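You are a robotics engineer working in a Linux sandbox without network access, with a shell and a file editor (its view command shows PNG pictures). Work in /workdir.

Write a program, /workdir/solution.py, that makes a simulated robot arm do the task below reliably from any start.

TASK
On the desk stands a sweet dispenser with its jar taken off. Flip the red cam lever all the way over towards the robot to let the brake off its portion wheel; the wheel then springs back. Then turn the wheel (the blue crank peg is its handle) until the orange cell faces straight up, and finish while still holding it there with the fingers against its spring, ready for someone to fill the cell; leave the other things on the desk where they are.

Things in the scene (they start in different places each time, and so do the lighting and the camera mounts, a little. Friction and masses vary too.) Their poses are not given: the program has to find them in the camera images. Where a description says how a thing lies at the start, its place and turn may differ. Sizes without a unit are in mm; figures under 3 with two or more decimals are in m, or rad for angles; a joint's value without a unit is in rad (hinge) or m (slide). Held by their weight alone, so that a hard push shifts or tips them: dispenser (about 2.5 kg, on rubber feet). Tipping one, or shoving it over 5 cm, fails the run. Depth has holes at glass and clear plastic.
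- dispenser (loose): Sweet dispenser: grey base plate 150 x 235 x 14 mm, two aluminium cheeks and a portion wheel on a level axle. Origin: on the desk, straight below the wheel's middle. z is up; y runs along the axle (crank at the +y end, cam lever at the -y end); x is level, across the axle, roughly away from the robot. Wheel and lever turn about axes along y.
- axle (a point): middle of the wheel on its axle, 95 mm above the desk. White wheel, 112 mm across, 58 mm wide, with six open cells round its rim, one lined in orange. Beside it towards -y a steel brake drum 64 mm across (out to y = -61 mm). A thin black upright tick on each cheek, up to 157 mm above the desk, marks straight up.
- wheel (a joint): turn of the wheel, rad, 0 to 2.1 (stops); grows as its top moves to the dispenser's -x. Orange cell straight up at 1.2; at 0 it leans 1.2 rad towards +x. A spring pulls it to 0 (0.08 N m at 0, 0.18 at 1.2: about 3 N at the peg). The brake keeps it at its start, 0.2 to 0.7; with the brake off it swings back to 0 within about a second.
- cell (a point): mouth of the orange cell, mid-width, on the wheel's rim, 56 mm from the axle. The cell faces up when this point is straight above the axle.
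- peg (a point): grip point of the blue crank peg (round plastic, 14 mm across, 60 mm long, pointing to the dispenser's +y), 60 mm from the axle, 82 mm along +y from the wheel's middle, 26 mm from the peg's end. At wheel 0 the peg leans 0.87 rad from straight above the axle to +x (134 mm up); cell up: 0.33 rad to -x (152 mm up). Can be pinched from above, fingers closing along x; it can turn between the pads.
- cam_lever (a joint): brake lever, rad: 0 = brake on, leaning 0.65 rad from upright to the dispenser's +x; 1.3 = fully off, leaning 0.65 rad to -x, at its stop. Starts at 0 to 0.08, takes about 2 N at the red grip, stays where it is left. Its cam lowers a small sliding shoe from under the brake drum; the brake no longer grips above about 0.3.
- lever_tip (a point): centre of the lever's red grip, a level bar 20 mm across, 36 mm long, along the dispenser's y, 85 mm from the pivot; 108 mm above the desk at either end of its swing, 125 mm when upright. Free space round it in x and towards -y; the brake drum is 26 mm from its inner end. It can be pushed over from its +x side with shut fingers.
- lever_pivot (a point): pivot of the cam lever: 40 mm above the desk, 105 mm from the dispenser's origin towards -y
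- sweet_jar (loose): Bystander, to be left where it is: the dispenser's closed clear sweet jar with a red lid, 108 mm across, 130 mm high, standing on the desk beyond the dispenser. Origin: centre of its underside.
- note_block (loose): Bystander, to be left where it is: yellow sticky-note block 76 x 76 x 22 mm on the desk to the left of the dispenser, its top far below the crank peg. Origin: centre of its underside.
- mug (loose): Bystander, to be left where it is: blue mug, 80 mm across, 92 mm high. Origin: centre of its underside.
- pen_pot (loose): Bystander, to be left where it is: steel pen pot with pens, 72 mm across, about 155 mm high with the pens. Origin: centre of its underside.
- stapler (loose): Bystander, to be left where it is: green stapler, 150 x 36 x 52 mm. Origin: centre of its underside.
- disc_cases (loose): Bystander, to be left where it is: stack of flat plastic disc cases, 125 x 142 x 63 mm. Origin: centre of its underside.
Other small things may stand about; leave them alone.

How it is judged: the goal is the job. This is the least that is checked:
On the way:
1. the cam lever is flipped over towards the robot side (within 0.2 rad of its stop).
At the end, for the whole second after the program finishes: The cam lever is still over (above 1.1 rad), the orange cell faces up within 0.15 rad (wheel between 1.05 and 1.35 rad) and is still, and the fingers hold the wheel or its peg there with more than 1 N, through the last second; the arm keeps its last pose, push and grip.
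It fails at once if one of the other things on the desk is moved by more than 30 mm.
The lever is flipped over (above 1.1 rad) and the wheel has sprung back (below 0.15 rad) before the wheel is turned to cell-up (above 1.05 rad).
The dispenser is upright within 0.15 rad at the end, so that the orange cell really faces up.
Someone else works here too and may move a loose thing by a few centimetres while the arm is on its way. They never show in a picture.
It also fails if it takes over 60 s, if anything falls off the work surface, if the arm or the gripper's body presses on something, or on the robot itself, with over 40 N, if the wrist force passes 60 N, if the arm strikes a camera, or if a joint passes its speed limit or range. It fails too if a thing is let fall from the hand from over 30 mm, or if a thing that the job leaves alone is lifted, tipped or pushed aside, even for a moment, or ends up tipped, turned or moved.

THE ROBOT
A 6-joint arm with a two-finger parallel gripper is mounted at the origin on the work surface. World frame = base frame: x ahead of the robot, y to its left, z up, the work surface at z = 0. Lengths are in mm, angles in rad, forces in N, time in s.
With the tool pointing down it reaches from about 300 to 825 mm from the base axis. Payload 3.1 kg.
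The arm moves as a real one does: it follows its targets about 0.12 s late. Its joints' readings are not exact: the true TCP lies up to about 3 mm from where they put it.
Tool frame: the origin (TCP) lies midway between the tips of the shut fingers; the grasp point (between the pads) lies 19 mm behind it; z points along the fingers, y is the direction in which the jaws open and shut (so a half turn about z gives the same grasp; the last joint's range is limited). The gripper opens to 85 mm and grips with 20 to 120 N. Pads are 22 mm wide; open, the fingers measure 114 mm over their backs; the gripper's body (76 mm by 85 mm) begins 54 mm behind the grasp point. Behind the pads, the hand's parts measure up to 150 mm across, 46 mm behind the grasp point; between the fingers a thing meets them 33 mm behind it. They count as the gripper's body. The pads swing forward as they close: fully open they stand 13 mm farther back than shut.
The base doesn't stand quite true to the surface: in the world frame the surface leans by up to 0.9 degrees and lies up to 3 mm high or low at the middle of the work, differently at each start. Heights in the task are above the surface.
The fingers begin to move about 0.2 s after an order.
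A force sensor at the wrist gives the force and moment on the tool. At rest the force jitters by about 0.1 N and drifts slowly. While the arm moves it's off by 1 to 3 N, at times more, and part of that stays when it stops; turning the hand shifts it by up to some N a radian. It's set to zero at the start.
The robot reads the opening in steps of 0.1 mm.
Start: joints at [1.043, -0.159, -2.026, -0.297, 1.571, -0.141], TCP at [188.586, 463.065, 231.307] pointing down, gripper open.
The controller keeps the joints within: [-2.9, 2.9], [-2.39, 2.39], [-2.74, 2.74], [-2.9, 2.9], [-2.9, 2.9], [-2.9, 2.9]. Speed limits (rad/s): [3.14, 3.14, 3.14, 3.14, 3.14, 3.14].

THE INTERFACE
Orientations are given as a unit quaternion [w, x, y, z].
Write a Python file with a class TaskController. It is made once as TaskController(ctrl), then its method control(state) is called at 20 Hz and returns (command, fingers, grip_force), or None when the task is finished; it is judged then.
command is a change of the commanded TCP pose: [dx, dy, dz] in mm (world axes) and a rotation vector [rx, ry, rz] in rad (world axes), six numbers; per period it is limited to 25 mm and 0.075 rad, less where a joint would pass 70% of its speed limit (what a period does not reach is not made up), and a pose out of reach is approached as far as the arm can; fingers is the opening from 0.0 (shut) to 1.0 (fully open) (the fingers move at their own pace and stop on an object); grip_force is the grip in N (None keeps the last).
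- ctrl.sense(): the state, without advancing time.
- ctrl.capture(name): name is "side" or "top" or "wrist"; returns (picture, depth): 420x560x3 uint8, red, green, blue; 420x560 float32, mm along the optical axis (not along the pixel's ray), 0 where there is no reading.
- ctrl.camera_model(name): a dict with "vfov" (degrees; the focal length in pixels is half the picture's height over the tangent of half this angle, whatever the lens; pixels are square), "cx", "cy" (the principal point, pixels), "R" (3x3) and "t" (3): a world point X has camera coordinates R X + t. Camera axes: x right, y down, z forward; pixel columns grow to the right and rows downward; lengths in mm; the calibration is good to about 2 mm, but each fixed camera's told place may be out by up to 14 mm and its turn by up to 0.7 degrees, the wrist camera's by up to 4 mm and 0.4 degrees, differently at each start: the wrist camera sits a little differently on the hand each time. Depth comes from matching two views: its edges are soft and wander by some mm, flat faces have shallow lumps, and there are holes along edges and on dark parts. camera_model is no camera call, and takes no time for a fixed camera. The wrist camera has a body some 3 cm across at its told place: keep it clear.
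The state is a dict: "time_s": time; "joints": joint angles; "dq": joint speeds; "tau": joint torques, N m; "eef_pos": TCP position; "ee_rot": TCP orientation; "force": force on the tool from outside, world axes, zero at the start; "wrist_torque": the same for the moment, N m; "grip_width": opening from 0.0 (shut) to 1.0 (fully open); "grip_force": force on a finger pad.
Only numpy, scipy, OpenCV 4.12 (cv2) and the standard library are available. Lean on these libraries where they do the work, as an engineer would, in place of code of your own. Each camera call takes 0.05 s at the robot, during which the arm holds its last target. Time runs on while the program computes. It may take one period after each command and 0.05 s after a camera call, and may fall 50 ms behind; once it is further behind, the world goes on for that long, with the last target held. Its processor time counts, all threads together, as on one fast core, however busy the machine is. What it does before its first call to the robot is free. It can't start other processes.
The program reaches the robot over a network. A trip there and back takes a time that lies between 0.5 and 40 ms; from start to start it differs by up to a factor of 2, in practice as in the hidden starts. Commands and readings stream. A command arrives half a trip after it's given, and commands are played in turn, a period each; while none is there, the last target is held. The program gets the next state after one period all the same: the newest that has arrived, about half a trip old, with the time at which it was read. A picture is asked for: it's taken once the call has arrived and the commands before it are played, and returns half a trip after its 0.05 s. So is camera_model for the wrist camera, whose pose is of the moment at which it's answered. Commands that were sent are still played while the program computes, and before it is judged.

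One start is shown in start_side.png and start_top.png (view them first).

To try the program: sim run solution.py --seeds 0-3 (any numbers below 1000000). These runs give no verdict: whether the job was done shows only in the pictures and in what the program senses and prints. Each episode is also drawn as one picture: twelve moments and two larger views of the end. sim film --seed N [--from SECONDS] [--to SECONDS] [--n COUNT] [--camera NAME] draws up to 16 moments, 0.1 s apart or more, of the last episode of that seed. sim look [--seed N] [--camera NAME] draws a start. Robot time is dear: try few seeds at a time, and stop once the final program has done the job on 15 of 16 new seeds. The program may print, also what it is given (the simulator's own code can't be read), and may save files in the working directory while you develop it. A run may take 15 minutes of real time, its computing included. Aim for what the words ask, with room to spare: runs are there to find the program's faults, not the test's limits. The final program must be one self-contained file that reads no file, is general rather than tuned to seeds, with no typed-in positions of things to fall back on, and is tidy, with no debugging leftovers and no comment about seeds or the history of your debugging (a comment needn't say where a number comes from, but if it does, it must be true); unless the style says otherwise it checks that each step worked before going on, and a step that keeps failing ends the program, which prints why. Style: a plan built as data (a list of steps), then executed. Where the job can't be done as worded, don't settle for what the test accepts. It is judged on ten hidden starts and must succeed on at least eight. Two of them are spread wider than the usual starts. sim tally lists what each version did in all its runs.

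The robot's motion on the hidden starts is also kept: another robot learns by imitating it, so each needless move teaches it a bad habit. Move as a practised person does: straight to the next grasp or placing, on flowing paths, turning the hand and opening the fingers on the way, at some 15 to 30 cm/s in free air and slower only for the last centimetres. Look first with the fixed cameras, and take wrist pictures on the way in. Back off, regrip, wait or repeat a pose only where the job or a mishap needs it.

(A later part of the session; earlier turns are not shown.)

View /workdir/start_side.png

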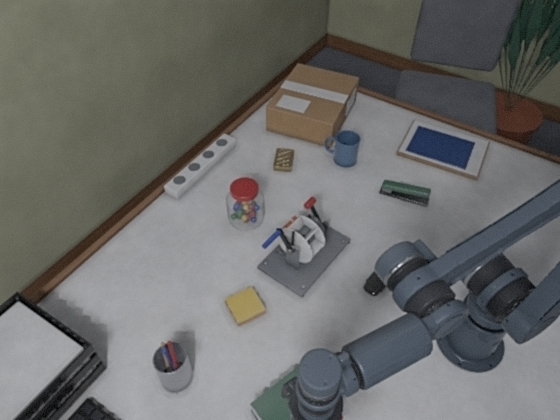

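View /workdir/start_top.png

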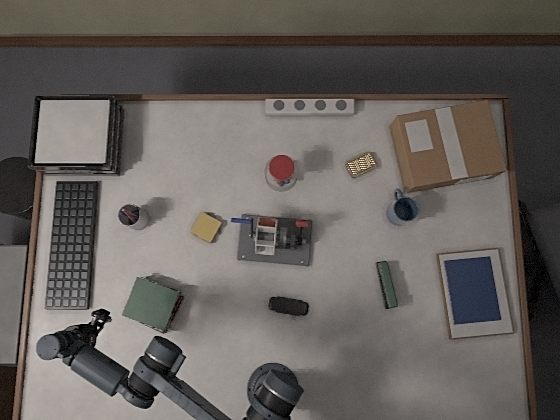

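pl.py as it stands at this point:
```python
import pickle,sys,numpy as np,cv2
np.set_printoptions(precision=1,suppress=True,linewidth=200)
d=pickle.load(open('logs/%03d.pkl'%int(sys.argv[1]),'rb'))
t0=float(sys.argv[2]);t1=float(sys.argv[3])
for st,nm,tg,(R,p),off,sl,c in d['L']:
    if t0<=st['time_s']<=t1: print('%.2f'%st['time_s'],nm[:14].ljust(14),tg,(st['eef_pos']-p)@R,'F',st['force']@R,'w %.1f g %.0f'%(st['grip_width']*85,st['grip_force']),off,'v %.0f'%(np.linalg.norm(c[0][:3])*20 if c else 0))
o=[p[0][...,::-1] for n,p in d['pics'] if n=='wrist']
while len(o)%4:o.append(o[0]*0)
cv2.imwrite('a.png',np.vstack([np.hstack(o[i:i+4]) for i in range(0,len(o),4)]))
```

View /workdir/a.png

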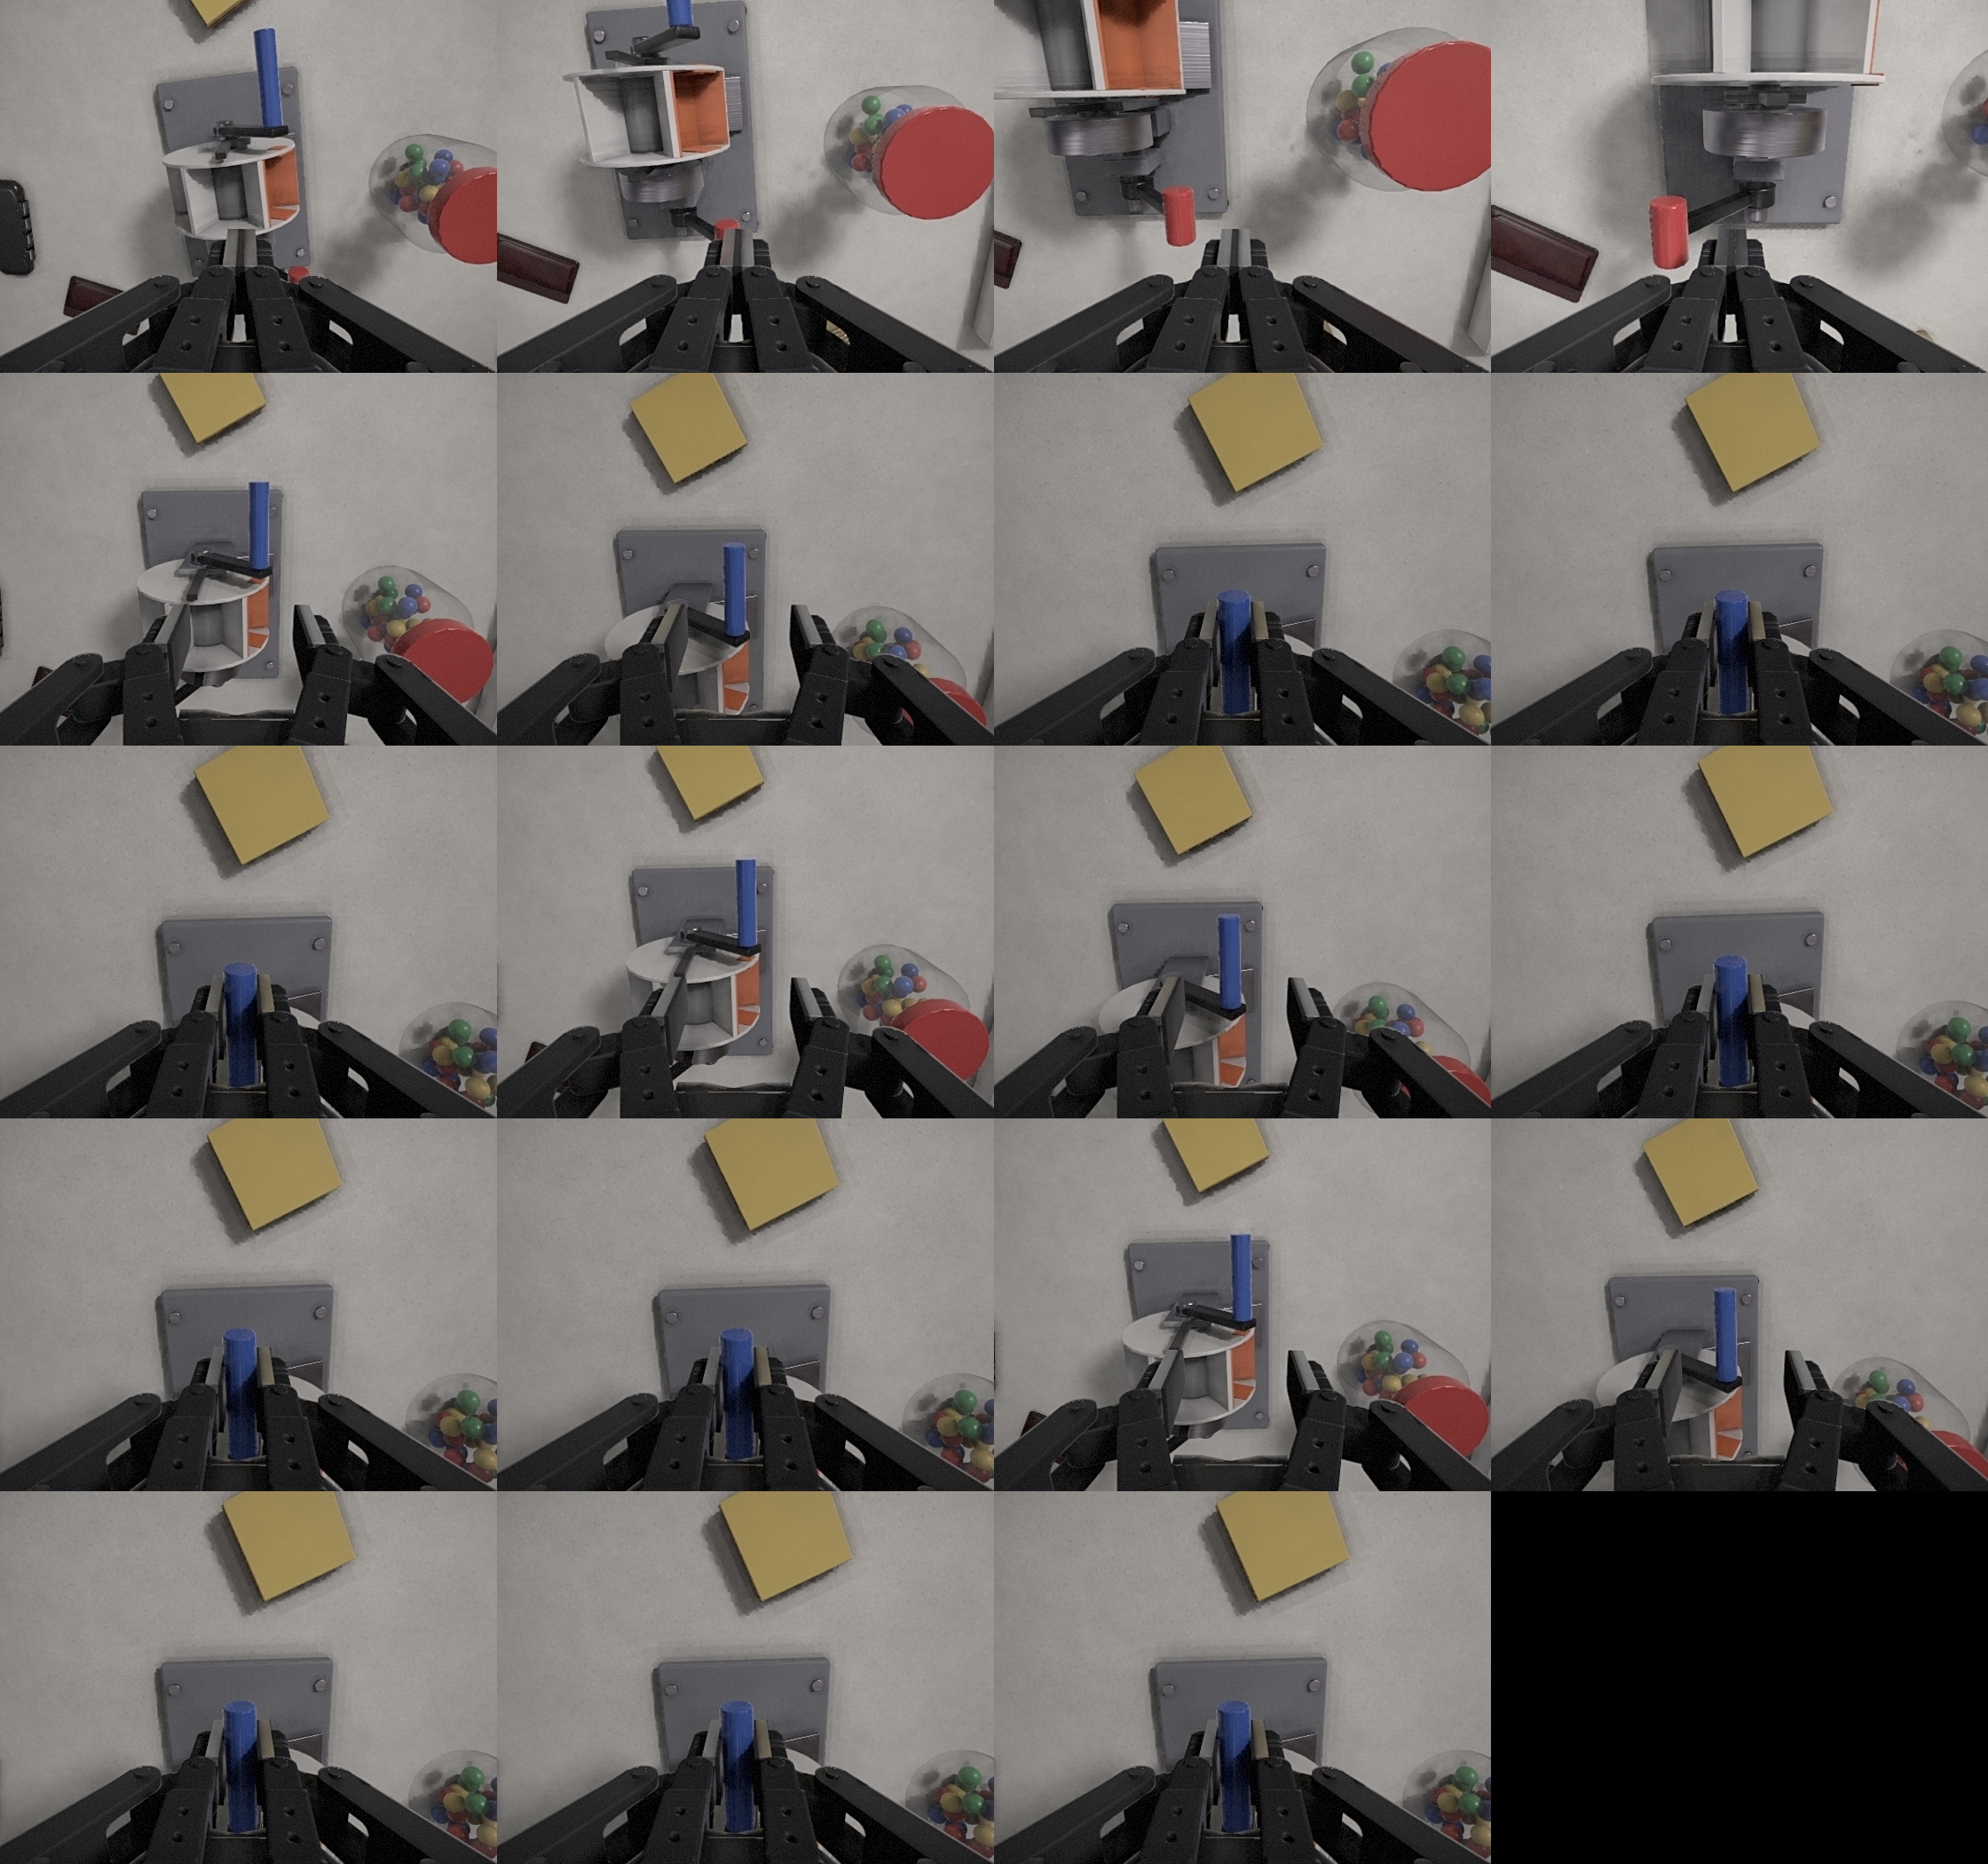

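```bash
cd /workdir; python3 pl.py 0 4.6 6.3; sim film --seed 5 --from 3.6 --to 5.1 --n 12 --camera wrist
```

```text
4.61 press the leve [ -26.9 -105.    99.7] [ -18.3 -103.1  104.3] F [ 2.3  1.9 -0.3] w -0.0 g 1 [-0.7  3.1  1.9] v 30
4.66 press the leve [ -28.3 -105.    99.1] [ -19.9 -103.4  103.6] F [ 2.5  1.8 -0.6] w -0.0 g 1 [-0.7  3.1  1.9] v 30
4.71 press the leve [ -29.7 -105.    98.6] [ -21.4 -103.6  103. ] F [ 2.5  2.1 -1.1] w -0.0 g 1 [-0.7  3.1  1.9] v 30
4.76 press the leve [ -31.1 -105.    98. ] [ -22.9 -103.9  102.4] F [ 2.7  2.3 -1.6] w -0.0 g 1 [-0.7  3.1  1.9] v 30
4.81 press the leve [ -31.8 -105.    97.7] [ -24.4 -104.2  101.9] F [ 2.7  1.8 -2.6] w -0.0 g 1 [-0.7  3.1  1.9] v 15
4.86 press the leve [ -31.9 -105.    97.7] [ -25.9 -104.4  101.4] F [ 3.   2.  -2.5] w -0.0 g 2 [-0.7  3.1  1.9] v 4
4.91 leave the leve [ -30.8 -105.    98.6] [ -27.1 -104.6  100.9] F [ 3.3  1.8 -3.4] w -0.0 g 2 [-0.7  3.1  1.9] v 30
4.96 leave the leve [ -28.7 -105.   100.8] [ -27.9 -104.8  100.7] F [ 3.   1.6 -3. ] w -0.0 g 2 [-0.7  3.1  1.9] v 60
5.01 leave the leve [ -26.1 -105.   104.4] [ -27.9 -105.1  100.9] F [ 2.   1.1 -1.6] w -0.0 g 1 [-0.7  3.1  1.9] v 90
5.06 leave the leve [ -23.2 -105.   109.7] [ -27.9 -105.3  101.2] F [ 1.1  0.7 -0.6] w -0.0 g 1 [-0.7  3.1  1.9] v 120
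5.11 leave the leve [ -20.4 -105.   116.6] [ -27.7 -105.6  101.7] F [-0.3  0.8 -1.3] w -0.0 g 0 [-0.7  3.1  1.9] v 150
5.16 leave the leve [ -17.8 -105.   125.2] [ -25.8 -106.4  104.8] F [ 0.9 -0.2 -0.5] w -0.0 g 0 [-0.7  3.1  1.9] v 180
5.21 leave the leve [ -15.4 -105.   135.5] [ -22.8 -107.2  110.4] F [ 0.3 -0.8  0. ] w 0.0 g 0 [-0.7  3.1  1.9] v 210
5.26 leave the leve [ -13.4 -105.   146.6] [ -19.9 -107.6  117.3] F [ 0.6 -0.2 -0.5] w 0.0 g 0 [-0.5  2.8  2.3] v 220
5.31 leave the leve [ -12.9 -105.   150. ] [ -16.  -108.8  124.7] F [ 0.7 -0.6 -1.1] w 0.0 g 0 [-0.3  2.6  2.6] v 67
5.42 reach for the  [ -11.1 -104.1  161.3] [ -10.2 -109.3  144.5] F [ 1.4 -0.1  2.1] w 0.0 g 0 [-0.1  2.3  2.6] v 232
5.47 reach for the  [  -8.8 -101.2  172. ] [ -10.2 -108.9  147.9] F [ 0.5 -0.1 -0.4] w 0.0 g 0 [0.1 2.1 2.8] v 226
5.52 reach for the  [ -6.3 -96.5 181.4] [ -11.3 -107.6  151.1] F [-0.9 -0.  -2.5] w 0.0 g 0 [0.1 1.9 3.1] v 215
5.57 reach for the  [ -3.5 -89.7 189.8] [ -10.3 -106.3  159.1] F [ 0.4 -0.7 -1.7] w 0.0 g 0 [0.2 1.8 3.3] v 222
5.62 reach for the  [ -0.2 -80.7 197.3] [  -7.9 -104.7  169.7] F [ 0.6 -0.5 -0.4] w 0.0 g 0 [0.3 1.7 3.4] v 243
5.67 reach for the  [  3.5 -69.4 203.7] [  -5.4 -102.1  179.6] F [-0.1 -1.2  0.1] w 5.9 g 0 [0.4 1.4 3.6] v 276
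5.72 reach for the  [  7.3 -56.8 208.6] [ -3.6 -99.3 188.1] F [-2.1 -7.7  0.8] w 13.2 g 0 [0.5 0.7 3.7] v 290
5.77 reach for the  [ 11.1 -43.8 212.1] [ -0.2 -89.5 195.5] F [0.1 0.6 1.1] w 20.8 g 0 [0.6 0.3 3.8] v 287
5.82 reach for the  [ 14.8 -30.5 214.5] [  3.5 -78.7 201.9] F [-0.1 -1.1  2.5] w 28.2 g 0 [ 0.7 -0.   3.8] v 286
5.87 reach for the  [ 18.5 -17.1 216.2] [  7.3 -66.5 207.1] F [-0.2 -1.2  1.5] w 35.6 g 0 [ 0.9 -0.4  3.9] v 287
5.92 reach for the  [ 22.1  -3.6 217.3] [ 10.9 -53.4 211.4] F [-0.9 -0.4  0.7] w 43.0 g 0 [ 1.  -0.8  3.9] v 286
5.97 reach for the  [ 25.8   9.9 217.9] [ 15.  -39.9 216.2] F [-1.5 -1.1  1.4] w 49.4 g 0 [ 1.1 -1.1  4.2] v 286
6.02 reach for the  [ 29.5  23.4 217.9] [ 19.  -26.2 219.3] F [ 0.2 -0.6  0.2] w 50.0 g 0 [ 1.3 -1.4  4.5] v 285
6.07 reach for the  [ 33.2  36.8 216.7] [ 22.7 -12.2 220.5] F [ 0.3 -0.8  0.6] w 50.0 g 0 [ 1.5 -1.7  4.8] v 284
6.12 reach for the  [ 36.4  48.5 214.1] [ 26.3   1.9 221. ] F [ 0.2  0.7 -1. ] w 50.0 g 0 [ 1.7 -1.9  5.1] v 252
6.17 reach for the  [ 39.1  58.2 210. ] [ 30.   16.  220.8] F [0.7 0.  0.8] w 50.0 g 0 [ 1.8 -2.   5.3] v 222
6.22 reach for the  [ 41.3  65.8 204.4] [ 32.9  30.2 219. ] F [-0.6 -0.   0.9] w 50.0 g 0 [ 1.9 -2.1  5.4] v 197
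6.27 reach for the  [ 43.   72.  197.3] [ 34.5  45.5 214.9] F [-0.2  1.1 -0.6] w 50.0 g 0 [ 1.8 -1.8  5.4] v 179
picture: /workdir/pics/part_0_5.png
```

View /workdir/pics/part_0_5.png

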